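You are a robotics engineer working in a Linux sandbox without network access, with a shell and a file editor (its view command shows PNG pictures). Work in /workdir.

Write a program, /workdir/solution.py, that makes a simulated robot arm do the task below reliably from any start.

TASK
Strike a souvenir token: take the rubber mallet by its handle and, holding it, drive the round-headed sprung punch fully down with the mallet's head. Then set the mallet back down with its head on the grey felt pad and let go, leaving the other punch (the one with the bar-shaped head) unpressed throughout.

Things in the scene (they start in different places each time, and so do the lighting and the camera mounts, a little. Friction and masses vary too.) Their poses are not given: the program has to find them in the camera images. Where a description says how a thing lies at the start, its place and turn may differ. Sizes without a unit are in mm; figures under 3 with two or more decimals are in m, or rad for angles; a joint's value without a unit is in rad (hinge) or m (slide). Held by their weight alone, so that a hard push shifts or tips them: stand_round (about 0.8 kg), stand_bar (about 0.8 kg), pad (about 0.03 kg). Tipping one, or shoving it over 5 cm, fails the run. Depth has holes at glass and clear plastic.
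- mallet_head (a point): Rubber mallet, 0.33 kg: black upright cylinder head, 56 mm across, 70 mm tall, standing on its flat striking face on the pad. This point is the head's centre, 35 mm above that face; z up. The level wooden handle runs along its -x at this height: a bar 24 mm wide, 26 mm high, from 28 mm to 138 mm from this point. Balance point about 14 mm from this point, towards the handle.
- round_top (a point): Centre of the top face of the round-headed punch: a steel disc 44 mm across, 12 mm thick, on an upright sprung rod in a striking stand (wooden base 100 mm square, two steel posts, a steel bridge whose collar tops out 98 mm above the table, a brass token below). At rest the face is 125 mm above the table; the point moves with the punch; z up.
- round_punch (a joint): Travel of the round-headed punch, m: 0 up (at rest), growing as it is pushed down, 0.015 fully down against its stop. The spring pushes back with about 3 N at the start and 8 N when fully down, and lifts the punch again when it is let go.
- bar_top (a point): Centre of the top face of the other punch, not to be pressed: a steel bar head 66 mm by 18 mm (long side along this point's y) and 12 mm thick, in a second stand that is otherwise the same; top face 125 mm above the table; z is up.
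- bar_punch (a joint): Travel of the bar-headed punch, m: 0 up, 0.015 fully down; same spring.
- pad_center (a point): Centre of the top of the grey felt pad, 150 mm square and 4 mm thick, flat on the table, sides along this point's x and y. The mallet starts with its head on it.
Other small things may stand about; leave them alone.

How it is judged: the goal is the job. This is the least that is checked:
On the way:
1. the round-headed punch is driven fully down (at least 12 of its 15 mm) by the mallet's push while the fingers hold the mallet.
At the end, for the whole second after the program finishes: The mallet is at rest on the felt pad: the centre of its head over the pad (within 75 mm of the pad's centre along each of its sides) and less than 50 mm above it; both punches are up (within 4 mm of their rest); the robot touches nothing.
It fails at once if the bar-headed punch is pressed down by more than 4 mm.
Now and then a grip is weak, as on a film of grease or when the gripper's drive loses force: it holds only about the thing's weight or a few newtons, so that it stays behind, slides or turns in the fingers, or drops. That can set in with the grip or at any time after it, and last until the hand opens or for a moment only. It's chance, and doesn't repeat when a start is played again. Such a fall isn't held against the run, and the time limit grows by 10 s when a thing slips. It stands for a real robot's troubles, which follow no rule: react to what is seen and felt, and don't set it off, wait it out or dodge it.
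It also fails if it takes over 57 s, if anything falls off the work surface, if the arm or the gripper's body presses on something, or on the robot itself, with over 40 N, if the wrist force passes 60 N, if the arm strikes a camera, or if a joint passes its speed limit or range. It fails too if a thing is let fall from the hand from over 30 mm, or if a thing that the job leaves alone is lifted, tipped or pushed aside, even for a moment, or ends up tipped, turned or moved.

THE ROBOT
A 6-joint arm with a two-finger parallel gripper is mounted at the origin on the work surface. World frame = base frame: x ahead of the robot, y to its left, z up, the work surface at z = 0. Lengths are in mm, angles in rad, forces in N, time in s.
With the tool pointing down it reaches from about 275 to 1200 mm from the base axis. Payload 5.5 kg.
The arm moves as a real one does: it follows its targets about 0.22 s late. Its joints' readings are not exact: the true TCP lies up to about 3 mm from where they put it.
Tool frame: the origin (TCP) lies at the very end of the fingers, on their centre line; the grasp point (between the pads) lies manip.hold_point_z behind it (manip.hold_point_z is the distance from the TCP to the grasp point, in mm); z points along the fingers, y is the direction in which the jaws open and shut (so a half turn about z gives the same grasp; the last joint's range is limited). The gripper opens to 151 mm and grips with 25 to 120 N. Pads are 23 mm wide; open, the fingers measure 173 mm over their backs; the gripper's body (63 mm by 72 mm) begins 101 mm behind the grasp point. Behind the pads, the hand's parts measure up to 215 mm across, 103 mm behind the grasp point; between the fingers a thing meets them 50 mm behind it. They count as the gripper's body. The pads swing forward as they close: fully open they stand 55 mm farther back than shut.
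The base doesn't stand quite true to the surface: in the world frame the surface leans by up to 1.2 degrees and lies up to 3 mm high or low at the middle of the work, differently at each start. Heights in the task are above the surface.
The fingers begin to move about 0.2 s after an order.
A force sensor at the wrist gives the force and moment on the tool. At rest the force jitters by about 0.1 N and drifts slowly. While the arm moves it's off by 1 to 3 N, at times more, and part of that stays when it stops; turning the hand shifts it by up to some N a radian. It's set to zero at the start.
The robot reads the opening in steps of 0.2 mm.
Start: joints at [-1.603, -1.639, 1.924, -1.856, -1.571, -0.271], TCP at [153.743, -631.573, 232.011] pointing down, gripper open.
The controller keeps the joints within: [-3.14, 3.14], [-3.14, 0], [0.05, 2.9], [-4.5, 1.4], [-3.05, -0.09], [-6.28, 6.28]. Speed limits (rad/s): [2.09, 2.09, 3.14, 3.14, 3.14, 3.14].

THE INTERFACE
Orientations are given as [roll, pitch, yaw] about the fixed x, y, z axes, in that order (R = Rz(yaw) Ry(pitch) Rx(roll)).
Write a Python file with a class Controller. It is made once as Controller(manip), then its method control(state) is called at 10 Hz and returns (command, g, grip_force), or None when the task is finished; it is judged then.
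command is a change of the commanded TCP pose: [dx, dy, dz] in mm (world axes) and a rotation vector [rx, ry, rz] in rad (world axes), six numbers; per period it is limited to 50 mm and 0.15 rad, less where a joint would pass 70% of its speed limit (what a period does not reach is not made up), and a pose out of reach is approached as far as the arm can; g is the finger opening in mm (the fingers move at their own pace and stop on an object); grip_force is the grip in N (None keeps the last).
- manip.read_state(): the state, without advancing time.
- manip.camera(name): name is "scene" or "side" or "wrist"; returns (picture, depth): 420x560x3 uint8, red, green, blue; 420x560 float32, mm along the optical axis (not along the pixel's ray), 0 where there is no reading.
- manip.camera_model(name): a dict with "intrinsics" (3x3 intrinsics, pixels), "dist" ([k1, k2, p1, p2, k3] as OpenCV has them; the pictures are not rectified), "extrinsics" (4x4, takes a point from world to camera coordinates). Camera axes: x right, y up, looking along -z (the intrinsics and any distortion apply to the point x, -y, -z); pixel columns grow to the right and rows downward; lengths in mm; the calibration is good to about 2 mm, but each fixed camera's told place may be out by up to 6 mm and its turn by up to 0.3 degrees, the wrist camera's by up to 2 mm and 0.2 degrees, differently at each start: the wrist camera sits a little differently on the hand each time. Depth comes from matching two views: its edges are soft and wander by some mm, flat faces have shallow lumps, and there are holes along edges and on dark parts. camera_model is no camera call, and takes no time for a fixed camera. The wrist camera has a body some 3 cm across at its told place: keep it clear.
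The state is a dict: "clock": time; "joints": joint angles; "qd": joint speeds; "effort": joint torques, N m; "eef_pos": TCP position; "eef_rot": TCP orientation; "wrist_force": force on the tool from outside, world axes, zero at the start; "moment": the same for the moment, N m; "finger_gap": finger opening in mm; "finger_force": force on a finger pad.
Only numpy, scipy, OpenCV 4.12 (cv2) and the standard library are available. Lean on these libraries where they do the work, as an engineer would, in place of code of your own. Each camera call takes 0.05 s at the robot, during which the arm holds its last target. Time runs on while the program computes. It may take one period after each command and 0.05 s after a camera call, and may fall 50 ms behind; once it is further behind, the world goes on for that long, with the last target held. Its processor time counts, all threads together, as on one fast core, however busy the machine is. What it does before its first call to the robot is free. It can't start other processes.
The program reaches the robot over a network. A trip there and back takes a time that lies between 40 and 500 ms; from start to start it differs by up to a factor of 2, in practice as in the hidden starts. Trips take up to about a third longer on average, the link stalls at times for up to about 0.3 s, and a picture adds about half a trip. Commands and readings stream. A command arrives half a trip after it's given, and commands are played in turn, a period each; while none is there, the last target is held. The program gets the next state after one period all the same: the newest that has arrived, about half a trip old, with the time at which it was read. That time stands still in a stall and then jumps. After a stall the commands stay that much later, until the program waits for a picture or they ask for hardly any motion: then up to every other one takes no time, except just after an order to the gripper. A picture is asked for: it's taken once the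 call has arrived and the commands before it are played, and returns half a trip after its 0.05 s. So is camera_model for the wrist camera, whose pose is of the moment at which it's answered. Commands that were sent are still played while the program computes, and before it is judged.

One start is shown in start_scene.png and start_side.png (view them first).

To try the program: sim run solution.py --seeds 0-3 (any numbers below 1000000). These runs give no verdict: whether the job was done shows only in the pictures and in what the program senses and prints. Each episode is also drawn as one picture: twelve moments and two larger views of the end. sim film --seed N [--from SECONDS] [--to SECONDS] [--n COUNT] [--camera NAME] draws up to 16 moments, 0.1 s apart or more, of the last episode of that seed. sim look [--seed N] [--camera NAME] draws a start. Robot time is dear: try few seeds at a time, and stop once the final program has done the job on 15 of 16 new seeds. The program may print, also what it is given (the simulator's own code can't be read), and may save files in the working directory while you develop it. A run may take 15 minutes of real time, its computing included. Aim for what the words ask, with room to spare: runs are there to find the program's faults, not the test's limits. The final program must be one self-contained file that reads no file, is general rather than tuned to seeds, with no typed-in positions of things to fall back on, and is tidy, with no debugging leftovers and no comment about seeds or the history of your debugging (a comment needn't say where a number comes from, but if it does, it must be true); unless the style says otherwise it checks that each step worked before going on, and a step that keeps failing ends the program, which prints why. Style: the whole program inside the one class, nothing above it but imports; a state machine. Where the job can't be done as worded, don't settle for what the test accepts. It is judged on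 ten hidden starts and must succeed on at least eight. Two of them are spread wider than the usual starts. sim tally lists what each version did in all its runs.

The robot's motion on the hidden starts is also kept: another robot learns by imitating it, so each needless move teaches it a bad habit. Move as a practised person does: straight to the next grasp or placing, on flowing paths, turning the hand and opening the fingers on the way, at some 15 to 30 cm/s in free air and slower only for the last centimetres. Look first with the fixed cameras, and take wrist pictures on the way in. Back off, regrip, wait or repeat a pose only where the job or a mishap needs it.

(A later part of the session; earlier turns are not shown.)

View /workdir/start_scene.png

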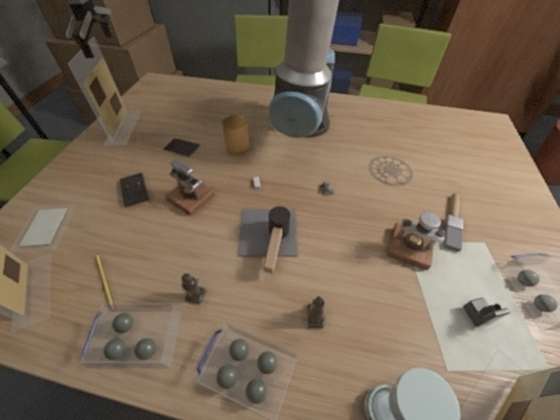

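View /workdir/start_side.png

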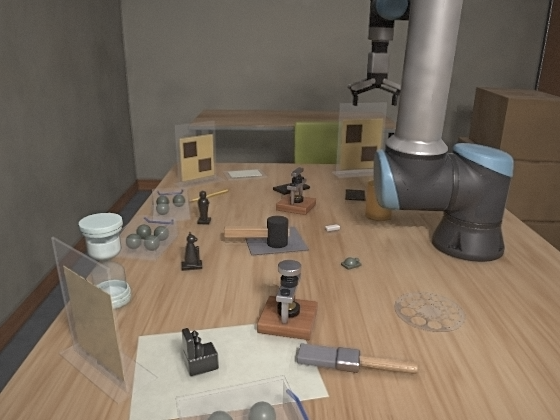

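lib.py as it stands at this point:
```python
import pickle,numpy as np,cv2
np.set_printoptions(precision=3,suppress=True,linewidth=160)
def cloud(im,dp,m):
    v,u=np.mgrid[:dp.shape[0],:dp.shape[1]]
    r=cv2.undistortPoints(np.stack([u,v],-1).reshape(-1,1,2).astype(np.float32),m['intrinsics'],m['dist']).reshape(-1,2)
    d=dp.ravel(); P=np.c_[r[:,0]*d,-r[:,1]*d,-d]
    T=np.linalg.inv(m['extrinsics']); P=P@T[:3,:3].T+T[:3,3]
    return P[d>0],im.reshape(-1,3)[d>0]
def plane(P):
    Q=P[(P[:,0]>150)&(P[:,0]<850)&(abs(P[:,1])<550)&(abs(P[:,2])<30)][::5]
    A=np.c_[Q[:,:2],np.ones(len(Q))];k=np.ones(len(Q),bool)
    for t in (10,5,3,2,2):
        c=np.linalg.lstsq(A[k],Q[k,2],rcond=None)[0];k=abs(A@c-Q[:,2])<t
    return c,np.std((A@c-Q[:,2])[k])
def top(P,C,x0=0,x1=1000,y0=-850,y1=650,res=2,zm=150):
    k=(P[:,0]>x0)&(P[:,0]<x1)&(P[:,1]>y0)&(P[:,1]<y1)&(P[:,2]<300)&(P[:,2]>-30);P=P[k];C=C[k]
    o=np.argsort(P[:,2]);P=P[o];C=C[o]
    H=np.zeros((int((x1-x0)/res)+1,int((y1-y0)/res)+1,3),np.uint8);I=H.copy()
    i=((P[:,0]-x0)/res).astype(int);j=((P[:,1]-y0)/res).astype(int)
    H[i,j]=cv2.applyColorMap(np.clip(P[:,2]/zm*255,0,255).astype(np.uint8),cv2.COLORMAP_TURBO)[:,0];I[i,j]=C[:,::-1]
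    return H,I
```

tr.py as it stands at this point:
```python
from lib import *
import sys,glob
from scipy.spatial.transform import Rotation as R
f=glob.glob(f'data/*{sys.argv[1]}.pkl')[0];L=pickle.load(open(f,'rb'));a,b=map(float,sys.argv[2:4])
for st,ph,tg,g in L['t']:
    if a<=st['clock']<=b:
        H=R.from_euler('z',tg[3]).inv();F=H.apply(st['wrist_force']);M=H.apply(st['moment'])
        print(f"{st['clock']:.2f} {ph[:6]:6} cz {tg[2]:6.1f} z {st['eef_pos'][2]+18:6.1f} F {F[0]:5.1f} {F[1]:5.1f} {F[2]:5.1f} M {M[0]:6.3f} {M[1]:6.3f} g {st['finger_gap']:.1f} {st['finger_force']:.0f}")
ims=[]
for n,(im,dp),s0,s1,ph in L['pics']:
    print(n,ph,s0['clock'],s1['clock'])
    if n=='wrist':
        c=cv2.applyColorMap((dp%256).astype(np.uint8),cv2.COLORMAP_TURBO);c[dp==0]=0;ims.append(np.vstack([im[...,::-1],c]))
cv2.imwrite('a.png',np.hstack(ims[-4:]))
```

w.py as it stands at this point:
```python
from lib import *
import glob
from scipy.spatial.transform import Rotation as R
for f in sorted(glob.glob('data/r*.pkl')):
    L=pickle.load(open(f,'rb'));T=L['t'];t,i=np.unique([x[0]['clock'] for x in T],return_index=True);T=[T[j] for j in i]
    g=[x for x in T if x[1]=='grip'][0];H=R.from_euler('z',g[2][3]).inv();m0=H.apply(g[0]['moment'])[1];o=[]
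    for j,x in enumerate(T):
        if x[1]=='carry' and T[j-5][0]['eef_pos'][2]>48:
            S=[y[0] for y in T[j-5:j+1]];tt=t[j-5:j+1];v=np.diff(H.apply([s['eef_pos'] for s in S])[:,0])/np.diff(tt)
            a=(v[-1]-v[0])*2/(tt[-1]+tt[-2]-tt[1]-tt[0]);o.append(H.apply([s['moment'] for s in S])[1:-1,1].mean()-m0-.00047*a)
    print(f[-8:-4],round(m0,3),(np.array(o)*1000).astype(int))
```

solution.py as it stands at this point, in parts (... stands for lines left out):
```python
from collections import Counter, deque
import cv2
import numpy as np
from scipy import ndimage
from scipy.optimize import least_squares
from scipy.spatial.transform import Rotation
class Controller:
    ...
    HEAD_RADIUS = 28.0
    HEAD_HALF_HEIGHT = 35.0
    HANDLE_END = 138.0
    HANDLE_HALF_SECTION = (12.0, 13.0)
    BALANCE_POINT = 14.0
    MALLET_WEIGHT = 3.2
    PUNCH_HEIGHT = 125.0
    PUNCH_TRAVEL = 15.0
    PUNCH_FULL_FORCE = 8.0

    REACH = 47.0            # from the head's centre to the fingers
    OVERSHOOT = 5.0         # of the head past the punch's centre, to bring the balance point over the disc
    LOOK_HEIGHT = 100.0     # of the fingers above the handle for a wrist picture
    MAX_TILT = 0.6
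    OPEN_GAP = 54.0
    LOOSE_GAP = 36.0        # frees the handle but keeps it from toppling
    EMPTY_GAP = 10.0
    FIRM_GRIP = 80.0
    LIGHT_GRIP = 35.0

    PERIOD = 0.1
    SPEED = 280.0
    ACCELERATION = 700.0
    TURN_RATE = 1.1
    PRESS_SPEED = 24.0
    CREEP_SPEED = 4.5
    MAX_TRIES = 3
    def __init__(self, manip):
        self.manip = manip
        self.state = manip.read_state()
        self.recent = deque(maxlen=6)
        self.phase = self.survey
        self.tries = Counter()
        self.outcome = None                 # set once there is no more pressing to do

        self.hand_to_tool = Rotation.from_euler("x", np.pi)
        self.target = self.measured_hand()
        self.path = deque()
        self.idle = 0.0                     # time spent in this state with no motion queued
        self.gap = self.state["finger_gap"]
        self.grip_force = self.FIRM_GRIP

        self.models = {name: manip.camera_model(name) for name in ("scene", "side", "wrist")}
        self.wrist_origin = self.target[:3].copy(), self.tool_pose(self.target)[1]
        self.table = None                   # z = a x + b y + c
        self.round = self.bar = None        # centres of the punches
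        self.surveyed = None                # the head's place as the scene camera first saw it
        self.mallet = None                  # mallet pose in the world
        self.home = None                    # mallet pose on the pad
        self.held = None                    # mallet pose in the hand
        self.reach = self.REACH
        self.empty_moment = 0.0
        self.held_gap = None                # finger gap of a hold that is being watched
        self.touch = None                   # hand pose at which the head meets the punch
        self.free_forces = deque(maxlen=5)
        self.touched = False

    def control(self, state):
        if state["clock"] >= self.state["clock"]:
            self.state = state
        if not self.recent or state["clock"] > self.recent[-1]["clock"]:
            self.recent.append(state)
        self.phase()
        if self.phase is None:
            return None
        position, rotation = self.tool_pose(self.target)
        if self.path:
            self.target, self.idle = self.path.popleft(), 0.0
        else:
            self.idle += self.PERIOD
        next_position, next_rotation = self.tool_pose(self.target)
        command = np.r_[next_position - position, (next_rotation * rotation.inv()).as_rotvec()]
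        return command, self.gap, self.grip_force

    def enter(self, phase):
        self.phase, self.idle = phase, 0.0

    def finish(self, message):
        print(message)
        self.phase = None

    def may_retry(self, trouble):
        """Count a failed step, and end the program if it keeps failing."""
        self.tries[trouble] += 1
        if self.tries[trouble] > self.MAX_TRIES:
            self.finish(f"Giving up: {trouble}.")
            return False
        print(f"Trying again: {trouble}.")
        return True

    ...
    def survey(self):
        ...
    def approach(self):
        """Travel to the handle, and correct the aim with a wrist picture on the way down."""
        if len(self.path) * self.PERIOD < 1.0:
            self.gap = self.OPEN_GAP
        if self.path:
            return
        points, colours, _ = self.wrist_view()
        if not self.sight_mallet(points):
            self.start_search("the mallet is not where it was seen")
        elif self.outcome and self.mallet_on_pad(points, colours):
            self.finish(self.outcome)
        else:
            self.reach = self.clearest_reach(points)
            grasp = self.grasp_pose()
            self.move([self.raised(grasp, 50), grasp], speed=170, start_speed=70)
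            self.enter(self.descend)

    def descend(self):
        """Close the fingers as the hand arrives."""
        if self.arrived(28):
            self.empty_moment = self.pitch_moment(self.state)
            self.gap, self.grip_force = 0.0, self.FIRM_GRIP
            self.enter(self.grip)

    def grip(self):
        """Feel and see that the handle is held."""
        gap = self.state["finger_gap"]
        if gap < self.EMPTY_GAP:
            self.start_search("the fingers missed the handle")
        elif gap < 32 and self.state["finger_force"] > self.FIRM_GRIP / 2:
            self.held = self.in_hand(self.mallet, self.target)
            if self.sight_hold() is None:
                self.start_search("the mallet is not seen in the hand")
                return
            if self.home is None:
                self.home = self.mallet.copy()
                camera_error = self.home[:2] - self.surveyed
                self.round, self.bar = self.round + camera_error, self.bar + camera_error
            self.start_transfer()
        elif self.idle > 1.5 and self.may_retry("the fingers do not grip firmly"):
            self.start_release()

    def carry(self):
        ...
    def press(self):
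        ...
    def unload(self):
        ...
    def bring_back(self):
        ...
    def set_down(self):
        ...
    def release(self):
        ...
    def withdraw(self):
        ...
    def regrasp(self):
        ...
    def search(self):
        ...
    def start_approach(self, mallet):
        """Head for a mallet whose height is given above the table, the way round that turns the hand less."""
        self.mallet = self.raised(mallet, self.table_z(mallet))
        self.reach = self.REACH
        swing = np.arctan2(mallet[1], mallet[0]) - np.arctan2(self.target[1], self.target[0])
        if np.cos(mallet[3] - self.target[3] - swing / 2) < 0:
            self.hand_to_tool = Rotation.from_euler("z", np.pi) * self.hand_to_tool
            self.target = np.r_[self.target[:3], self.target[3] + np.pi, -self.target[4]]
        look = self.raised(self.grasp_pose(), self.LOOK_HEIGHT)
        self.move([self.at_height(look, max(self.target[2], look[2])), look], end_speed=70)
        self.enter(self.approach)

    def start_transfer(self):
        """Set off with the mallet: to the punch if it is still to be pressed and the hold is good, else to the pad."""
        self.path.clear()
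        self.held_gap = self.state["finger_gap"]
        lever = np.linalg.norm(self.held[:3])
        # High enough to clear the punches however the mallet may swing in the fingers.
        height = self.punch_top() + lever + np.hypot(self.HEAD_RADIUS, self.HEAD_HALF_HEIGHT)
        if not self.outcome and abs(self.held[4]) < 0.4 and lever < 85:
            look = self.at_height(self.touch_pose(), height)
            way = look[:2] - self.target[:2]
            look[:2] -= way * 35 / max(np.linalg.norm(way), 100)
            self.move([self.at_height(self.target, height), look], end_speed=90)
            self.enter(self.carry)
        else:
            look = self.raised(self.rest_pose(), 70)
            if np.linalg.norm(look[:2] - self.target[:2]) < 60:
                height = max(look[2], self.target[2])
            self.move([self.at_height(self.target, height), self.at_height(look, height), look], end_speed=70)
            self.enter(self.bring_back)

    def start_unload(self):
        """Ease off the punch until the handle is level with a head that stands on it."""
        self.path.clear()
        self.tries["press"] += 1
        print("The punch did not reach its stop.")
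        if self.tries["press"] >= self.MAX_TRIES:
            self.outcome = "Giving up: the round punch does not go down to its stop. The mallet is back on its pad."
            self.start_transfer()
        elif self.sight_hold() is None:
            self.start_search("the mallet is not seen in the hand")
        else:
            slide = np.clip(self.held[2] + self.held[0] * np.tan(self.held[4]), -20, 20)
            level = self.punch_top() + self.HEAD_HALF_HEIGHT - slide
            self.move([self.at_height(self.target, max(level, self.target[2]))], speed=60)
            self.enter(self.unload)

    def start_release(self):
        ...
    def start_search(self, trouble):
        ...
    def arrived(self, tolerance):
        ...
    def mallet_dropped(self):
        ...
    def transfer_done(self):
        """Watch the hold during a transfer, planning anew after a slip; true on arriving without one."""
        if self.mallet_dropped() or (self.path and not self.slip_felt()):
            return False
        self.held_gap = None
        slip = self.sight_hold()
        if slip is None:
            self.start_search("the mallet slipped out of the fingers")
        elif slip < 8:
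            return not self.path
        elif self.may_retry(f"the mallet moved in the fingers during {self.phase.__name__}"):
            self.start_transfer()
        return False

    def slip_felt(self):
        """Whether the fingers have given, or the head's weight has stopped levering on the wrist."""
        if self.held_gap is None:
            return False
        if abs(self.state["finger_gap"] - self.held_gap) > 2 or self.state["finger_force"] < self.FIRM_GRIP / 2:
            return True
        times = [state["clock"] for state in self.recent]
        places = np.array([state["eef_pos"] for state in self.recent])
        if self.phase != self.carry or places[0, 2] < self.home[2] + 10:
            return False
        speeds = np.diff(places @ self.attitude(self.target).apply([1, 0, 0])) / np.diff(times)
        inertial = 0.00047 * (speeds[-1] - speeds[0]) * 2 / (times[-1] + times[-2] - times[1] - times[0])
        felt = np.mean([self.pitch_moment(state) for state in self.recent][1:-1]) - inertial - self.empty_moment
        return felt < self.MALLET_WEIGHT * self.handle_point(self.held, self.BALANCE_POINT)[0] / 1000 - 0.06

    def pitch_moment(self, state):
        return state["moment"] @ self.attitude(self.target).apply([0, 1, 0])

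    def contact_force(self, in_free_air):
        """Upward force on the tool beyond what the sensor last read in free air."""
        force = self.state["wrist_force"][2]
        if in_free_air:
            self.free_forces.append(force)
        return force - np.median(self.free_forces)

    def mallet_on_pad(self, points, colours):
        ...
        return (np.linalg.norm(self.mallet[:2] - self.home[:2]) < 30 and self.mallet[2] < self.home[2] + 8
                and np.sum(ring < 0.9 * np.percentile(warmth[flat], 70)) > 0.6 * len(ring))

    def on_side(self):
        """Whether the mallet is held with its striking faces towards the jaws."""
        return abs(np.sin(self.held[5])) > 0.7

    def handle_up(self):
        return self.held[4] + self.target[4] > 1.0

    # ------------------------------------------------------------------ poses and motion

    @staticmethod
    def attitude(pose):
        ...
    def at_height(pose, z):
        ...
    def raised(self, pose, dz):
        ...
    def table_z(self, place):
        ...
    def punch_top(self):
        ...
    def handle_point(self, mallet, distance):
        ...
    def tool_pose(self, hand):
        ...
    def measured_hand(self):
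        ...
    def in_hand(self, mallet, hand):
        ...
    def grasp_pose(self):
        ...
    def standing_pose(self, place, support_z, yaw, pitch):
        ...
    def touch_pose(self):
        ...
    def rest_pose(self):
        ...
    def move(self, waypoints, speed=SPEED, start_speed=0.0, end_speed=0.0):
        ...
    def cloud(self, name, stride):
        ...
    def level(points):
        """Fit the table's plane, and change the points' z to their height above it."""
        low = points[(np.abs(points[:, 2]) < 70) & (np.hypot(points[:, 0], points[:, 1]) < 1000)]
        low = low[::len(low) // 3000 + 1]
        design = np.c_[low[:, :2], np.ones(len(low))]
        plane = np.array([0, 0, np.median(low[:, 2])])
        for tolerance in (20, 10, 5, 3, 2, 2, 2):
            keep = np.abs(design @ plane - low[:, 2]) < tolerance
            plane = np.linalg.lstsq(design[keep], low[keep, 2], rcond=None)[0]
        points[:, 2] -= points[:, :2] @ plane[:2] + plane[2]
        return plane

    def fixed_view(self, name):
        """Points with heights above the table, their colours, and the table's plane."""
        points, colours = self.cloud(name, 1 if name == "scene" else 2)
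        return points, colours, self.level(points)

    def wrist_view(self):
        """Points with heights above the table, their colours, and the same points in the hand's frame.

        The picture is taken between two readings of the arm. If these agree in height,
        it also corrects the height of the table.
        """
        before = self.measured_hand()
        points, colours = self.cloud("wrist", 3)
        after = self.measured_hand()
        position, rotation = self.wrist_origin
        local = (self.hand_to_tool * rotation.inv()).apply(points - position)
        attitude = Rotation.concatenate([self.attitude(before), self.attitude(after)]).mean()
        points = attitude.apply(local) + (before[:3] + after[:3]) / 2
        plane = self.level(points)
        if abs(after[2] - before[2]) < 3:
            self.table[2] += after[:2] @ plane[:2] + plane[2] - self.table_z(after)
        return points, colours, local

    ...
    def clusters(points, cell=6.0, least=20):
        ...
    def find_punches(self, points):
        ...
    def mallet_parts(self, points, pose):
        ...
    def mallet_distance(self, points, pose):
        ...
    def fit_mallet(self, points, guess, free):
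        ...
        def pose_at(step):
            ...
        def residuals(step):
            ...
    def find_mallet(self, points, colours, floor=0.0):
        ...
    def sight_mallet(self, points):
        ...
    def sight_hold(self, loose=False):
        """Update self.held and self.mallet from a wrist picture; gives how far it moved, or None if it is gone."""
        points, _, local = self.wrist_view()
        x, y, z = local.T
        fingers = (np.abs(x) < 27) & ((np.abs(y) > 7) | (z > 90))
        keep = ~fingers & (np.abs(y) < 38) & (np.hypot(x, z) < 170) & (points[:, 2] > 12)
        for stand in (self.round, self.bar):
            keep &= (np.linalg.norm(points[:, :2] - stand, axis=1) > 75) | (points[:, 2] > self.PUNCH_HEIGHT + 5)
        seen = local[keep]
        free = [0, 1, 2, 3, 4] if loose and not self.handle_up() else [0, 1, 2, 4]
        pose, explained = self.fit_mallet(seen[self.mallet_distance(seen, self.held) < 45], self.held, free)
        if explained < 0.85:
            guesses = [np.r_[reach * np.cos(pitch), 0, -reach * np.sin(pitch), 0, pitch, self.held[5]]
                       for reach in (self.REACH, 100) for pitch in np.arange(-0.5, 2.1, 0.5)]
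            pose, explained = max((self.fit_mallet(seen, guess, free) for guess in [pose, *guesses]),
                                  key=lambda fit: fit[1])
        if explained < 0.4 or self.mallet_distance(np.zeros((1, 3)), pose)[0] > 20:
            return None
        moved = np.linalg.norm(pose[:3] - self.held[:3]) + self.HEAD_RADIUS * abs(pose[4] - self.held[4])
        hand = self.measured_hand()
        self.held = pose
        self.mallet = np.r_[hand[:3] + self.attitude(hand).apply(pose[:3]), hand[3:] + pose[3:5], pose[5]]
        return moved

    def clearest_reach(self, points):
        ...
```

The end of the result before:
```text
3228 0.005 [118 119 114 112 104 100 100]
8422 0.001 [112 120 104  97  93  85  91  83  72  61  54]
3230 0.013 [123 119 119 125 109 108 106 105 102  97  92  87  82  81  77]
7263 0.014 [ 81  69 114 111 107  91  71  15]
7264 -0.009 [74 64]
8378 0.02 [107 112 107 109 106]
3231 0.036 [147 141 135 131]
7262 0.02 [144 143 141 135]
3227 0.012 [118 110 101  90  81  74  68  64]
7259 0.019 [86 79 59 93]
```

```bash
cd /workdir; cat > w.py <<'E'
from lib import *
import glob
from scipy.spatial.transform import Rotation as R
for f in sorted(glob.glob('data/r*.pkl')):
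    T=pickle.load(open(f,'rb'))['t']
    g=[x for x in T if x[1]=='grip'][0];H=R.from_euler('z',g[2][3]).inv();m0=H.apply(g[0]['moment'])[1]
    print(f[-8:-4],[(int(x[0]['eef_pos'][2]+18-g[2][2]),int(1000*(H.apply(x[0]['moment'])[1]-m0))) for x in T if x[1]=='carry' and 2<x[0]['eef_pos'][2]+18-g[2][2]<50])
E
python w.py
python - <<'E'
s=open('solution.py').read()
def rep(a,b):
    global s
    assert s.count(a)==1,a
    s=s.replace(a,b)
a=s.index('        times = [state["clock"] for state');b=s.index('    def contact_force')
s=s[:a]+'''        lift = self.measured_hand()[2] - self.grip_height
        if self.phase != self.carry or not 4 < lift < 25:
            return False
        expected = self.MALLET_WEIGHT * self.handle_point(self.held, self.BALANCE_POINT)[0] / 1000
        return self.pitch_moment() - self.empty_moment < 0.4 * expected

    def pitch_moment(self):
        return self.state["moment"] @ self.attitude(self.target).apply([0, 1, 0])

'''+s[b:]
rep("or the head's weight has stopped levering on the wrist.","or the head's weight fails to lever on the wrist at lift-off.")
rep("self.empty_moment = self.pitch_moment(self.state)","self.empty_moment, self.grip_height = self.pitch_moment(), self.target[2]")
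rep("        self.empty_moment = 0.0\n","        self.empty_moment = self.grip_height = 0.0\n")
rep("        self.recent = deque(maxlen=6)\n","")
rep('''        if not self.recent or state["clock"] > self.recent[-1]["clock"]:
            self.recent.append(state)
''',"")
rep('''        The picture is taken between two readings of the arm. If these agree in height,
        it also corrects the height of the table.
''','''        The arm's reading is a little later than the picture, so x and y are exact only if the hand
        is still or moves vertically. If it keeps its height, the picture corrects the table's height.
''')
rep('''        attitude = Rotation.concatenate([self.attitude(before), self.attitude(after)]).mean()
        points = attitude.apply(local) + (before[:3] + after[:3]) / 2
''','''        points = self.attitude(after).apply(local) + after[:3]
''')
rep("np.abs(points[:, 2]) < 70","np.abs(points[:, 2]) < 90")
rep("LOOK_HEIGHT = 100.0 ","LOOK_HEIGHT = 85.0  ")
rep("OPEN_GAP = 54.0","OPEN_GAP = 64.0")
rep('''        self.move([self.at_height(look, max(self.target[2], look[2])), look], end_speed=70)
''','''        upright = self.raised(look, 45)
        self.move([self.at_height(look, max(self.target[2], upright[2])), upright], end_speed=200)
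        self.move([look], start_speed=200, speed=200, end_speed=70)
''')
rep('''        if len(self.path) * self.PERIOD < 1.0:
            self.gap = self.OPEN_GAP
        if self.path:
            return
        points, colours, _ = self.wrist_view()
        if not self.sight_mallet(points):
            self.start_search("the mallet is not where it was seen")
''','''        if len(self.path) * self.PERIOD < 1.1:
            self.gap = self.OPEN_GAP
        if self.path:
            return
        aim = self.grasp_pose()
        points, colours, _ = self.wrist_view()
        if not self.sight_mallet(points):
            self.start_search("the mallet is not where it was seen")
        elif np.linalg.norm(self.grasp_pose()[:2] - aim[:2]) > 13:
            self.may_retry("two pictures disagree on where the handle is")
''')
open('solution.py','w').write(s)
w=open('wrap.txt').read()
w=w.replace("s.seq.append(f\"{p.__name__}@{s.state['clock']:.1f}\");","s.seq.append(f\"{p.__name__}@{s.state['clock']:.1f}\");")
w+='''    def sight_mallet(s,p):
        a=s.mallet.copy(); r=Base.sight_mallet(s,p); print('  sight',r,s.mallet,'d',(s.mallet-a)[:2]); return r
'''
# keep a log even when the run is stopped from outside
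w=w.replace("        if r is None or st['clock']>55:","""        with open(f'data/live_{os.getpid()}.txt','a') as o: o.write(f"{st['clock']:.2f} {s.phase.__name__ if s.phase else ''} T{s.target} z{st['eef_pos'][2]+18:.1f} F{st['wrist_force']} g{st['finger_gap']:.1f} {st['finger_force']:.0f} H{s.held}\\n")
        if r is None or st['clock']>55:""")
open('wrap.txt','w').write(w)
E
cat solution.py wrap.txt > t.py; sim run t.py --seeds 8,10,12,13,14,15,16,17 | grep -v drawn
```

```text
3228 [(6, 121), (17, 126), (33, 110)]
8422 [(5, 142), (15, 142), (31, 168), (46, 186)]
3230 [(6, 126), (14, 124), (30, 102)]
7263 [(7, 99), (17, 90), (35, 102)]
7264 [(6, 69), (16, 88), (30, 105), (49, 127)]
8378 [(5, 119), (16, 112), (32, 122)]
3231 [(5, 146), (16, 143), (30, 166)]
7262 [(5, 158), (15, 152), (31, 167)]
3227 [(5, 105), (12, 119), (25, 117), (44, 82)]
7259 [(6, 84), (13, 94), (30, 127)]
seed 8: ran (17.31 s, 0.25 s of it while the program computed)
  peaks (forces smoothed over 0.04 s; joint_speed as a share of its limit): {'wrist_N': 18.51, 'joint_speed': 0.26}
  printed:
      sight True [ 569.5  -199.9    38.74    5.6    -0.     -0.  ] d [0.07 1.84]
      hold grip@6.0 left0 3.2 [47.58 -0.07 -0.9   0.    0.01 -0.  ]
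      hold carry@8.3 left0 0.5 [47.77 -0.05 -1.21  0.    0.01 -0.  ]
      stop depth 14.4 visual 14.4
      hold bring_back@13.0 left0 0.1 [47.76 -0.14 -1.29  0.    0.01 -0.  ]
      sight True [ 570.12 -200.84   37.74   -0.68   -0.      0.  ] d [-0.15 -0.29]
    Done: the round punch was driven to its stop and the mallet is back on its pad.
    data/r99629_15184.pkl approach@0.9 descend@4.2 grip@5.0 carry@6.0 press@8.3 bring_back@10.5 set_down@13.0 release@14.3 withdraw@14.9
seed 10: ran (17.71 s, 0.28 s of it while the program computed)
  peaks (forces smoothed over 0.04 s; joint_speed as a share of its limit): {'wrist_N': 18.02, 'joint_speed': 0.36}
  printed:
      sight True [579.55 274.58  41.51   5.24  -0.     0.  ] d [-0.63 -1.88]
      hold grip@7.4 left0 4.4 [49.49 -0.36 -1.19  0.    0.01  0.  ]
      hold carry@9.3 left0 1.0 [49.    0.01 -1.65  0.    0.02  0.  ]
      stop depth 14.9 visual 16.6
      hold bring_back@13.8 left0 0.3 [49.08 -0.22 -1.63  0.    0.02  0.  ]
      sight True [581.69 271.87  40.96  -1.03  -0.     0.01] d [ 0.77 -0.42]
    Done: the round punch was driven to its stop and the mallet is back on its pad.
    data/r84466_15183.pkl approach@0.7 descend@5.5 grip@6.4 carry@7.4 press@9.3 bring_back@11.7 set_down@13.8 release@15.0 withdraw@15.4
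seed 12: ran (19.24 s, 0.17 s of it while the program computed)
  peaks (forces smoothed over 0.04 s; joint_speed as a share of its limit): {'wrist_N': 21.58, 'joint_speed': 0.48}
  printed:
      sight True [409.85 410.92  33.89   0.47  -0.     0.01] d [0.77 1.81]
      hold grip@7.8 left0 1.1 [47.53 -0.71  2.    0.   -0.01  0.  ]
      hold carry@10.1 left0 0.5 [47.59 -0.62  1.7   0.   -0.    0.  ]
      stop depth 14.9 visual 15.3
      hold bring_back@15.1 left0 2.1 [46.62  1.2   1.68  0.   -0.    0.  ]
      sight True [412.2  409.68  33.65   0.43  -0.     0.  ] d [ 1.15 -1.09]
    Done: the round punch was driven to its stop and the mallet is back on its pad.
    data/r30566_15186.pkl approach@0.8 descend@6.0 grip@6.8 carry@7.8 press@10.1 bring_back@12.6 set_down@15.1 release@16.4 withdraw@16.9
seed 13: ran (18.13 s, 0.2 s of it while the program computed)
  peaks (forces smoothed over 0.04 s; joint_speed as a share of its limit): {'wrist_N': 18.87, 'joint_speed': 0.31}
  printed:
      sight True [578.52 333.02  40.95   0.94  -0.    -0.  ] d [3.42 4.13]
      hold grip@7.3 left0 3.1 [47.78 -2.12  0.46  0.   -0.01 -0.  ]
      hold carry@7.9 left14 18.5 [ 47.5   -3.3  -14.69   0.     0.1   -0.  ]
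    Trying again: the mallet moved in the fingers during carry.
      hold carry@9.7 left0 2.5 [ 46.81  -2.98 -16.72   0.     0.12  -0.  ]
      stop depth 15.7 visual 15.8
      hold bring_back@14.3 left0 0.4 [ 47.22  -2.85 -16.75   0.     0.12  -0.  ]
      sight True [581.96 334.69  40.71   0.93   0.     0.01] d [0.9  2.28]
    Done: the round punch was driven to its stop and the mallet is back on its pad.
    data/r69598_15188.pkl approach@0.6 descend@5.6 grip@6.4 carry@7.3 carry@7.9 press@9.7 bring_back@12.2 set_down@14.3 release@15.5 withdraw@15.9
seed 14: ran (19.96 s, 0.16 s of it while the program computed)
  peaks (forces smoothed over 0.04 s; joint_speed as a share of its limit): {'wrist_N': 17.37, 'joint_speed': 0.33}
  printed:
      sight True [623.96 289.76  36.16   6.2    0.    -0.01] d [5.07 0.9 ]
      hold grip@6.9 left0 2.5 [48.32  1.68  1.72  0.   -0.01 -0.  ]
      hold carry@9.8 left0 5.2 [48.44 -3.34  1.3   0.   -0.01 -0.  ]
      stop depth 16.3 visual 16.3
      hold bring_back@15.4 left0 0.7 [47.92 -3.83  1.25  0.   -0.01 -0.  ]
      sight True [625.52 289.75  37.65  -0.17  -0.     0.  ] d [-0.37 -1.71]
    Done: the round punch was driven to its stop and the mallet is back on its pad.
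    data/r82295_16246.pkl approach@0.6 descend@5.3 grip@6.1 carry@6.9 press@9.8 bring_back@12.4 set_down@15.4 release@16.8 withdraw@17.5
seed 15: ran (19.41 s, 0.24 s of it while the program computed)
  peaks (forces smoothed over 0.04 s; joint_speed as a share of its limit): {'wrist_N': 21.98, 'joint_speed': 0.25}
  printed:
      sight True [ 571.04 -326.38   27.72    5.06   -0.     -0.  ] d [12.85  1.37]
      hold grip@5.4 left0 4.0 [48.55 -1.72  4.88  0.    0.01 -0.  ]
      hold carry@9.0 left0 0.9 [49.2  -1.65  4.47  0.    0.02 -0.  ]
      stop depth 14.2 visual 16.2
      hold bring_back@15.3 left0 0.7 [49.36 -1.02  4.43  0.    0.02 -0.  ]
      sight True [ 569.16 -327.49   30.27   -1.28   -0.     -0.  ] d [-1.11  1.22]
    Done: the round punch was driven to its stop and the mallet is back on its pad.
    data/r56414_16318.pkl approach@0.8 descend@3.7 grip@4.4 carry@5.4 press@9.0 bring_back@11.6 set_down@15.3 release@16.6 withdraw@17.1
seed 16: ran (19.04 s, 0.19 s of it while the program computed)
  peaks (forces smoothed over 0.04 s; joint_speed as a share of its limit): {'wrist_N': 22.54, 'joint_speed': 0.3}
  printed:
      sight True [579.11 328.39  37.58   1.04  -0.     0.01] d [ 0.26 -0.39]
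      hold grip@7.9 left0 4.2 [45.78  3.9   2.    0.    0.    0.  ]
      hold carry@10.2 left0 0.5 [45.76  3.86  1.73  0.    0.01  0.  ]
      stop depth 14.8 visual 15.4
      hold bring_back@14.9 left0 2.2 [45.66  1.69  1.62  0.    0.01  0.  ]
      sight True [574.48 330.9   39.64   1.06  -0.    -0.  ] d [-1.01  1.51]
    Done: the round punch was driven to its stop and the mallet is back on its pad.
    data/r84514_16321.pkl approach@0.8 descend@6.0 grip@6.9 carry@7.9 press@10.2 bring_back@12.6 set_down@14.9 release@16.2 withdraw@16.7
seed 17: ran (16.81 s, 0.14 s of it while the program computed)
  peaks (forces smoothed over 0.04 s; joint_speed as a share of its limit): {'wrist_N': 14.94, 'joint_speed': 0.25}
  printed:
      sight True [ 570.35 -313.52   37.88    1.29   -0.     -0.01] d [ 0.39 -3.41]
      hold grip@4.9 left0 4.3 [45.36 -0.73 -0.84  0.   -0.03 -0.  ]
      hold carry@7.6 left0 0.6 [45.35 -0.76 -1.23  0.   -0.02 -0.  ]
      stop depth 16.1 visual 16.0
      hold bring_back@12.9 left0 0.1 [45.38 -0.78 -1.28  0.   -0.02 -0.  ]
      sight True [ 569.   -314.74   36.86    1.31   -0.     -0.  ] d [-1.93  0.85]
    Done: the round punch was driven to its stop and the mallet is back on its pad.
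    data/r53279_16642.pkl approach@0.6 descend@3.3 grip@4.1 carry@4.9 press@7.6 bring_back@10.1 set_down@12.9 release@14.1 withdraw@14.5
8 run
```

```bash
cd /workdir; python tr.py 15188 7.0 8.8 | head -20
sed -i 's/aim\[:2\]) > 13/aim[:2]) > 15/' solution.py
cat > inj.txt <<'E'
    fired=0; n=0
    def hook(s,r):
        if r is None: return r
        ph,delay,dur,gap=MODE
        if s.fired==0 and s.phase.__name__==ph:
            s.n+=1
            if s.n>delay: s.fired=1; s.n=0; print('  INJECT',MODE,s.state['clock'])
        if s.fired==1:
            s.n+=1
            if s.gap>0 or s.n>dur: s.fired=2
            else: return r[0],(gap if s.n<6 or s.state['finger_force']>0.2 else 0),r[2]
        return r
E
run(){ (cat solution.py wrap.txt inj.txt; echo "MODE=$2") > ti$1.py; sim run ti$1.py --seeds $1; }
run 4 "('carry',0,999,23.85)"; run 7 "('press',7,999,23.85)"
```

```text
7.02 carry  cz   43.2 z   39.3 F  -1.8   1.9  12.0 M  1.239  0.702 g 21.1 79
7.38 carry  cz   53.9 z   39.1 F  -1.5  -0.6   5.9 M  0.107  0.582 g 21.1 80
7.48 carry  cz   71.2 z   39.1 F   1.2  -1.4  -0.0 M -0.203 -0.324 g 21.7 62
7.58 carry  cz   94.8 z   40.6 F   0.3  -0.7  -2.6 M  0.055 -0.112 g 21.7 60
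7.68 carry  cz   99.3 z   46.0 F   0.8  -0.2  -3.5 M  0.054 -0.075 g 21.7 55
7.97 carry  cz  110.5 z   83.5 F  -0.0  -0.7  -2.0 M  0.028  0.114 g 19.0 87
8.07 carry  cz  128.3 z   90.0 F  -0.2  -0.4  -3.1 M  0.049  0.158 g 19.0 87
8.18 carry  cz  152.6 z   94.9 F   0.3  -0.3  -4.3 M  0.048  0.158 g 19.0 87
8.28 carry  cz  177.2 z  102.0 F   0.2   0.3  -4.7 M  0.054  0.157 g 19.0 87
8.38 carry  cz  196.0 z  113.6 F   0.6   0.7  -4.9 M  0.081  0.123 g 19.0 87
8.47 carry  cz  207.9 z  130.2 F   0.8   0.7  -5.0 M  0.195  0.020 g 19.0 87
8.57 carry  cz  214.4 z  149.2 F   1.6   0.9  -3.8 M  0.271 -0.054 g 19.0 87
8.67 carry  cz  217.2 z  170.1 F   2.4   0.1  -2.4 M  0.259 -0.064 g 19.0 87
8.78 carry  cz  217.7 z  189.2 F   1.6   1.0  -1.9 M  0.199  0.046 g 19.0 87
scene survey 0.05 0.2167
side survey 0.4333 0.625
wrist approach 5.425 5.6167
wrist grip 7.0167 7.2833
wrist carry 7.6833 7.875
wrist carry 9.475 9.65
seed 4: ran (28.57 s, 0.72 s of it while the program computed)
  peaks (forces smoothed over 0.04 s; joint_speed as a share of its limit): {'wrist_N': 15.98, 'joint_speed': 0.48}
  printed:
      sight True [602.75  92.07  39.5    2.84  -0.     0.  ] d [7.04 4.46]
      hold grip@6.6 left0 2.9 [46.47 -0.73  0.23  0.   -0.03  0.  ]
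      INJECT ('carry', 0, 999, 23.85) 6.6333
      hold carry@7.2 left9 19.1 [ 44.96  -1.26 -11.99   0.     0.21   0.  ]
    Trying again: the mallet moved in the fingers during carry.
      hold carry@7.5 left11 57.3 [ 23.17  -0.99 -42.91   0.     0.9    0.  ]
    Trying again: the mallet moved in the fingers during carry.
      hold bring_back@8.0 left9 42.9 [ -3.81  -0.94 -54.48   0.     1.39   0.  ]
    Trying again: the mallet moved in the fingers during bring_back.
      hold bring_back@8.3 left7 1.5 [ -2.62  -0.95 -54.14   0.     1.38   0.  ]
      hold bring_back@9.2 left0 0.4 [ -2.74  -1.26 -54.15   0.     1.38   0.  ]
      hold regrasp@11.3 left0 0.6 [ -2.64  -1.   -53.79   0.     1.38   0.  ]
      hold grip@12.5 left0 1.6 [ 30.9   -0.54 -44.29   0.     0.95   0.  ]
      hold bring_back@14.2 left0 0.6 [ 30.53  -0.63 -44.54   0.     0.95   0.  ]
      hold regrasp@16.4 left0 30.0 [ 18.79  14.54 -46.63   0.21   0.57   0.  ]
      hold grip@18.3 left0 1.5 [47.43 -0.02  3.17  0.   -0.01  0.  ]
      hold carry@18.9 left10 1.3 [47.29 -0.37  2.38  0.    0.    0.  ]
      hold carry@20.1 left0 0.8 [47.26  0.37  2.52  0.    0.    0.  ]
      stop depth 16.7 visual 16.4
      hold bring_back@24.6 left0 0.4 [47.54  0.24  2.43  0.    0.    0.  ]
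      sight True [604.29  96.51  37.63   2.81  -0.     0.  ] d [0.42 3.94]
    Done: the round punch was driven to its stop and the mallet is back on its pad.
    data/r58934_22403.pkl approach@0.7 descend@5.0 grip@5.8 carry@6.6 carry@7.2 bring_back@7.5 bring_back@8.0 set_down@9.2 release@10.4 regrasp@10.8 descend@11.3 grip@11.9 bring_back@12.5 set_down@14.2 release@15.5 regrasp@15.9 descend@16.4 grip@17.5 carry@18.3 press@20.1 bring_back@22.9 set_down@24.6 release@25.8 withdraw@26.2
seed 4 drawn, picture: /workdir/pics/film_27_4.png
1 run
seed 7: ran (25.12 s, 0.38 s of it while the program computed)
  peaks (forces smoothed over 0.04 s; joint_speed as a share of its limit): {'wrist_N': 16.51, 'joint_speed': 0.38}
  printed:
      sight True [519.12 217.28  43.81   5.93  -0.     0.  ] d [ 6.46 -2.4 ]
      hold grip@6.9 left0 3.5 [47.36  3.09  0.49  0.    0.    0.  ]
      hold carry@8.6 left0 4.6 [47.8   3.34 -3.07  0.    0.04  0.  ]
      INJECT ('press', 7, 999, 23.85) 9.325
    The punch did not reach its stop.
      hold press@12.8 left0 12.0 [46.12  1.12  4.98  0.   -0.09  0.  ]
      hold unload@13.8 left0 7.3 [46.97  2.99  0.83  0.    0.01  0.  ]
      hold regrasp@14.7 left0 4.2 [47.82  2.88 -2.33 -0.    0.04  0.  ]
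      hold grip@15.8 left0 2.5 [47.08 -1.7   0.26  0.   -0.    0.  ]
      hold carry@16.4 left1 0.6 [46.88 -1.47 -0.02  0.    0.    0.  ]
      hold carry@16.7 left0 2.6 [46.2   0.93  0.05  0.    0.    0.  ]
      stop depth 15.9 visual 15.6
      hold bring_back@20.9 left0 2.0 [47.46  2.3  -0.01  0.    0.    0.  ]
      sight True [521.   220.84  43.36  -0.34  -0.    -0.01] d [-0.11  0.73]
    Done: the round punch was driven to its stop and the mallet is back on its pad.
    data/r92129_23593.pkl approach@0.8 descend@5.2 grip@6.0 carry@6.9 press@8.6 unload@12.8 release@13.8 regrasp@14.2 descend@14.7 grip@14.9 carry@15.8 press@16.7 bring_back@19.1 set_down@20.9 release@22.2 withdraw@22.7
seed 7 drawn, picture: /workdir/pics/film_28_7.png
1 run
```

```bash
cd /workdir; sim film --seed 4 --from 13.5 --to 19.5 --n 16 --camera scene;  sim film --seed 4 --from 15 --to 18.3 --n 12 --camera wrist; python tr.py 22403 14.8 18.4 | head -36
```

View /workdir/pics/part_4_4.png

```text
picture: /workdir/pics/part_3_4.png
picture: /workdir/pics/part_4_4.png
14.88 set_do cz   67.4 z   92.1 F  -1.1  -0.2  -4.1 M  0.009  2.572 g 21.5 80
14.98 set_do cz   66.5 z   81.9 F  -0.1  -0.3  -3.6 M  0.004  2.611 g 21.5 80
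15.07 set_do cz   65.5 z   76.6 F  -0.1   0.1  -3.7 M  0.002  2.565 g 21.5 80
15.16 set_do cz   64.6 z   73.8 F  -0.5  -0.0  -3.7 M  0.002  2.553 g 21.5 80
15.28 set_do cz   64.6 z   71.4 F  -0.6   0.3  -2.8 M  0.008  2.527 g 21.5 80
15.36 set_do cz   64.6 z   70.3 F  -0.6   0.1  -2.9 M  0.003  2.507 g 21.5 80
15.47 releas cz   64.6 z   68.9 F  -0.3  -0.1  -2.9 M -0.013  2.516 g 21.5 80
15.58 releas cz   64.6 z   68.2 F  -0.7   0.0  -1.9 M  0.005  2.329 g 21.5 80
15.68 releas cz   64.6 z   67.9 F  -0.9   0.1  -0.9 M  0.026  2.144 g 21.5 80
15.78 releas cz   64.6 z   67.8 F  -0.8   0.1  -0.4 M  0.036  2.058 g 21.5 80
15.88 regras cz   64.6 z   67.8 F  -0.4   0.2   0.3 M -0.005  1.800 g 34.6 0
15.98 regras cz   64.6 z   67.8 F  -0.6  -0.0   0.2 M -0.003  1.806 g 50.5 0
16.08 regras cz   64.6 z   67.7 F  -0.4  -0.0   0.2 M -0.005  1.792 g 63.7 0
16.18 descen cz   62.8 z   67.7 F  -0.4  -0.1   0.1 M  0.017  1.800 g 63.9 0
16.71 descen cz   58.4 z   67.7 F  -0.4  -0.0   0.1 M  0.086  1.796 g 63.9 0
16.82 descen cz   53.7 z   67.6 F  -0.7   0.1   0.1 M  0.149  1.844 g 63.9 0
16.91 descen cz   49.0 z   66.5 F  -1.4   0.3  -0.0 M  0.209  1.883 g 63.9 0
17.01 descen cz   44.3 z   63.5 F  -1.9   0.2  -0.0 M  0.224  1.744 g 63.9 0
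17.10 descen cz   39.6 z   59.8 F  -0.7   0.2  -0.0 M  0.188  1.512 g 63.9 0
17.20 descen cz   35.2 z   55.2 F  -1.2  -0.3   1.1 M  0.163  1.319 g 63.9 0
17.32 descen cz   33.4 z   49.3 F  -0.8  -0.7   1.1 M  0.097  1.036 g 63.9 0
17.41 descen cz   33.4 z   44.6 F  -0.6   0.4   0.5 M  0.056  0.803 g 63.9 0
17.52 grip   cz   33.4 z   39.3 F   0.5  -0.5   0.2 M  0.012  0.434 g 63.9 0
17.61 grip   cz   33.4 z   36.1 F   0.3   0.0   0.1 M  0.003  0.171 g 63.9 0
17.72 grip   cz   33.4 z   34.3 F  -0.0  -0.3   0.1 M -0.007  0.069 g 63.9 0
17.80 grip   cz   33.4 z   33.8 F  -0.0  -0.0   0.4 M -0.005  0.071 g 63.9 0
17.92 grip   cz   33.4 z   33.5 F  -0.3  -0.1  -0.0 M -0.008  0.075 g 51.1 0
18.02 grip   cz   33.4 z   33.5 F  -1.0  -2.4   0.9 M -0.723  0.212 g 35.1 1
18.12 carry  cz   37.5 z   33.7 F  -0.6   2.8   6.5 M  0.968 -0.332 g 21.9 78
scene survey 0.0583 0.2583
side survey 0.5333 0.725
wrist approach 4.6417 5.025
wrist grip 6.425 6.6333
wrist carry 7.0333 7.2333
wrist carry 7.325 7.525
wrist bring_back 7.7833 7.9833
```

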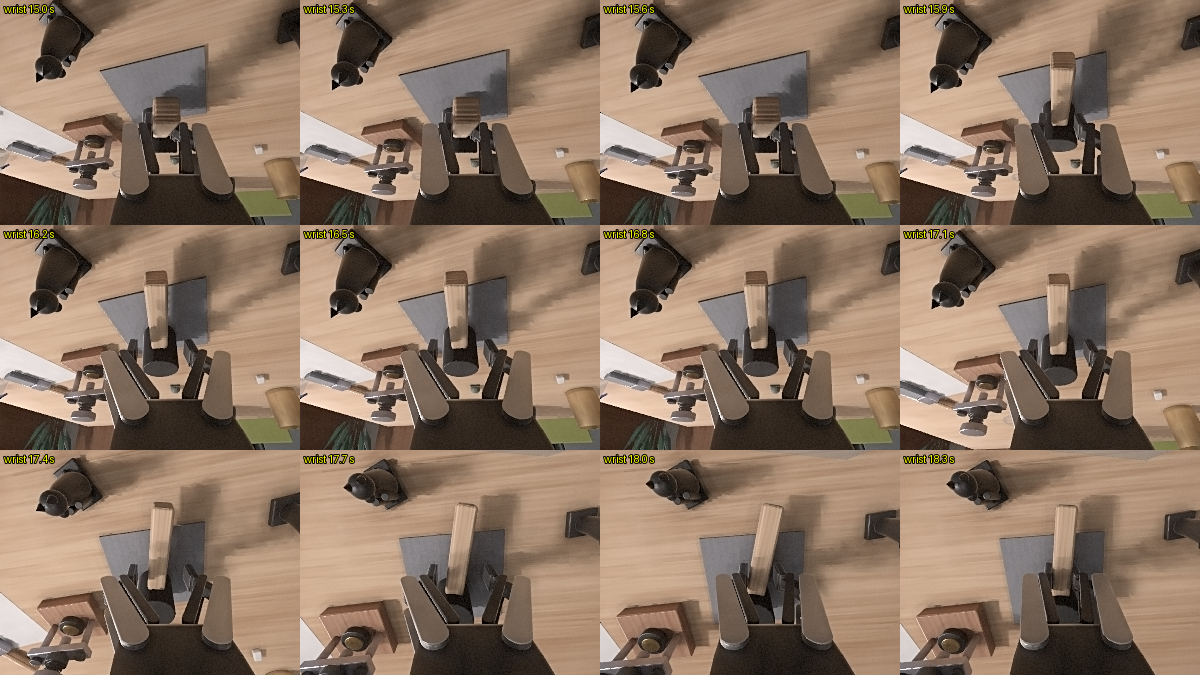

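```bash
cd /workdir; python - <<'E'
s=open('solution.py').read()
def rep(a,b):
    global s
    assert s.count(a)==1,a
    s=s.replace(a,b)
rep("((np.abs(y) > 7) | (z > 90))",'((np.abs(y) > self.state["finger_gap"] / 2 - 4) | (z > (45 if loose else 90)))')
rep('''    def may_retry(self, trouble):''','''    def may_retry(self, trouble, limit=MAX_TRIES):''')
rep("self.tries[trouble] > self.MAX_TRIES","self.tries[trouble] > limit")
rep('''self.may_retry(f"the mallet moved in the fingers during {self.phase.__name__}")''','''self.may_retry("the mallet moves in the fingers", limit=12)''')
rep("            self.empty_moment, self.grip_height = self.pitch_moment(), self.target[2]\n","")
rep('''        gap = self.state["finger_gap"]
        if gap < self.EMPTY_GAP:''','''        gap = self.state["finger_gap"]
        if gap > self.OPEN_GAP - 10:
            self.empty_moment, self.grip_height = self.pitch_moment(), self.target[2]
        if gap < self.EMPTY_GAP:''')
rep('''        if not self.outcome and abs(self.held[4]) < 0.4 and lever < 85:
            look = self.at_height(self.touch_pose(), height)
            way = look[:2] - self.target[:2]
            look[:2] -= way * 35 / max(np.linalg.norm(way), 100)
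            self.move([self.at_height(self.target, height), look], end_speed=90)
''','''        if not self.outcome and abs(self.held[4]) < 0.4 and lever < 85 and abs(self.handle_slide()) < 18:
            look = self.touch_pose()
            way = look[:2] - self.target[:2]
            if np.linalg.norm(way) < 25:
                height = max(look[2] + 12, self.target[2])
            look[:2] -= way * 35 / max(np.linalg.norm(way), 100)
            self.move([self.at_height(self.target, height), self.at_height(look, height)], end_speed=90)
''')
rep('''            slide = np.clip(self.held[2] + self.held[0] * np.tan(self.held[4]), -20, 20)
            level = self.punch_top() + self.HEAD_HALF_HEIGHT - slide
''','''            level = self.punch_top() + self.HEAD_HALF_HEIGHT - self.handle_slide()
''')
rep('''    def handle_up(self):
''','''    def handle_slide(self):
        """How far above the grasp point the handle's centre line passes."""
        return self.held[2] * np.cos(self.held[4]) + self.held[0] * np.sin(self.held[4])

    def handle_up(self):
''')
open('solution.py','w').write(s)
E
sed -i "s/(gap if s.n<6 or s.state\['finger_force'\]>0.2 else 0)/(gap if s.n<6 or gap>25 or s.state['finger_force']>0.2 else 0)/" inj.txt
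cat > inj.sh <<'E'
(cat solution.py wrap.txt inj.txt; echo "MODE=$2") > ti$1.py; sim run ti$1.py --seeds $1
E
sh inj.sh 15 "('carry',13,4,40)"; sh inj.sh 17 "('bring_back',10,999,23.92)"
```

```text
seed 15: ran (25.11 s, 0.59 s of it while the program computed)
  peaks (forces smoothed over 0.04 s; joint_speed as a share of its limit): {'wrist_N': 17.18, 'joint_speed': 0.25}
  printed:
      sight True [ 571.04 -326.38   27.72    5.06   -0.     -0.  ] d [12.85  1.37]
      hold grip@5.4 left0 4.0 [48.56 -1.72  4.87  0.    0.01 -0.  ]
      INJECT ('carry', 13, 4, 40) 6.5667
      hold carry@7.7 left13 None [48.56 -1.72  4.87  0.    0.01 -0.  ]
    Trying again: the mallet slipped out of the fingers.
      sight True [ 526.74 -116.38   30.76    4.83   -0.      0.  ] d [ 3.2 -0.1]
      hold grip@12.4 left0 4.1 [47.22  3.49  1.25  0.    0.02  0.  ]
      hold carry@15.1 left0 3.5 [47.99  0.28  0.82  0.    0.03  0.  ]
      stop depth 14.8 visual 16.2
      hold bring_back@21.0 left0 0.6 [48.07  0.85  0.73  0.    0.03  0.  ]
      sight True [ 569.55 -329.59   30.13   -1.25   -0.     -0.  ] d [-0.72 -0.86]
    Done: the round punch was driven to its stop and the mallet is back on its pad.
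    data/r56414_25752.pkl approach@0.8 descend@3.7 grip@4.4 carry@5.4 search@7.7 approach@8.8 descend@10.6 grip@11.5 carry@12.4 press@15.1 bring_back@17.6 set_down@21.0 release@22.2 withdraw@22.7
seed 15 drawn, picture: /workdir/pics/film_29_15.png
1 run
seed 17: ran (23.74 s, 0.75 s of it while the program computed)
  peaks (forces smoothed over 0.04 s; joint_speed as a share of its limit): {'wrist_N': 19.79, 'joint_speed': 0.25}
  printed:
      sight True [ 570.35 -313.52   37.88    1.29   -0.     -0.01] d [ 0.39 -3.41]
      hold grip@4.9 left0 4.2 [45.38 -0.8  -0.72  0.   -0.03 -0.  ]
      hold carry@5.5 left21 12.4 [ 44.69   0.82 -10.21   0.     0.06  -0.  ]
    Trying again: the mallet moves in the fingers.
      hold carry@8.0 left0 0.5 [ 45.11   0.62 -10.41   0.     0.06  -0.  ]
      stop depth 15.5 visual 16.2
      INJECT ('bring_back', 10, 999, 23.92) 11.6333
      hold bring_back@12.3 left12 78.4 [ 23.99   0.08 -60.53   0.     0.92  -0.  ]
    Trying again: the mallet moves in the fingers.
      hold bring_back@12.7 left14 96.5 [ -37.63   -3.15 -103.03    0.      1.69   -0.  ]
    Trying again: the mallet moves in the fingers.
      hold bring_back@13.1 left11 None [ -37.63   -3.15 -103.03    0.      1.69   -0.  ]
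    Trying again: the mallet slipped out of the fingers.
      sight True [ 471.86 -314.93   33.54    0.83   -0.      0.  ] d [-4.75 -5.5 ]
      hold grip@17.9 left0 3.4 [47.34 -0.7  -0.43  0.   -0.03  0.  ]
      hold bring_back@19.8 left0 0.9 [47.49 -0.82 -1.01  0.   -0.02  0.  ]
      sight True [ 569.52 -314.45   35.81    1.31   -0.      0.01] d [-1.5   1.14]
    Done: the round punch was driven to its stop and the mallet is back on its pad.
    data/r53279_26950.pkl approach@0.6 descend@3.3 grip@4.1 carry@4.9 carry@5.5 press@8.0 bring_back@10.6 bring_back@12.3 bring_back@12.7 search@13.1 approach@14.1 descend@16.3 grip@17.1 bring_back@17.9 set_down@19.8 release@21.0 withdraw@21.4
seed 17 drawn, picture: /workdir/pics/film_30_17.png
1 run
```

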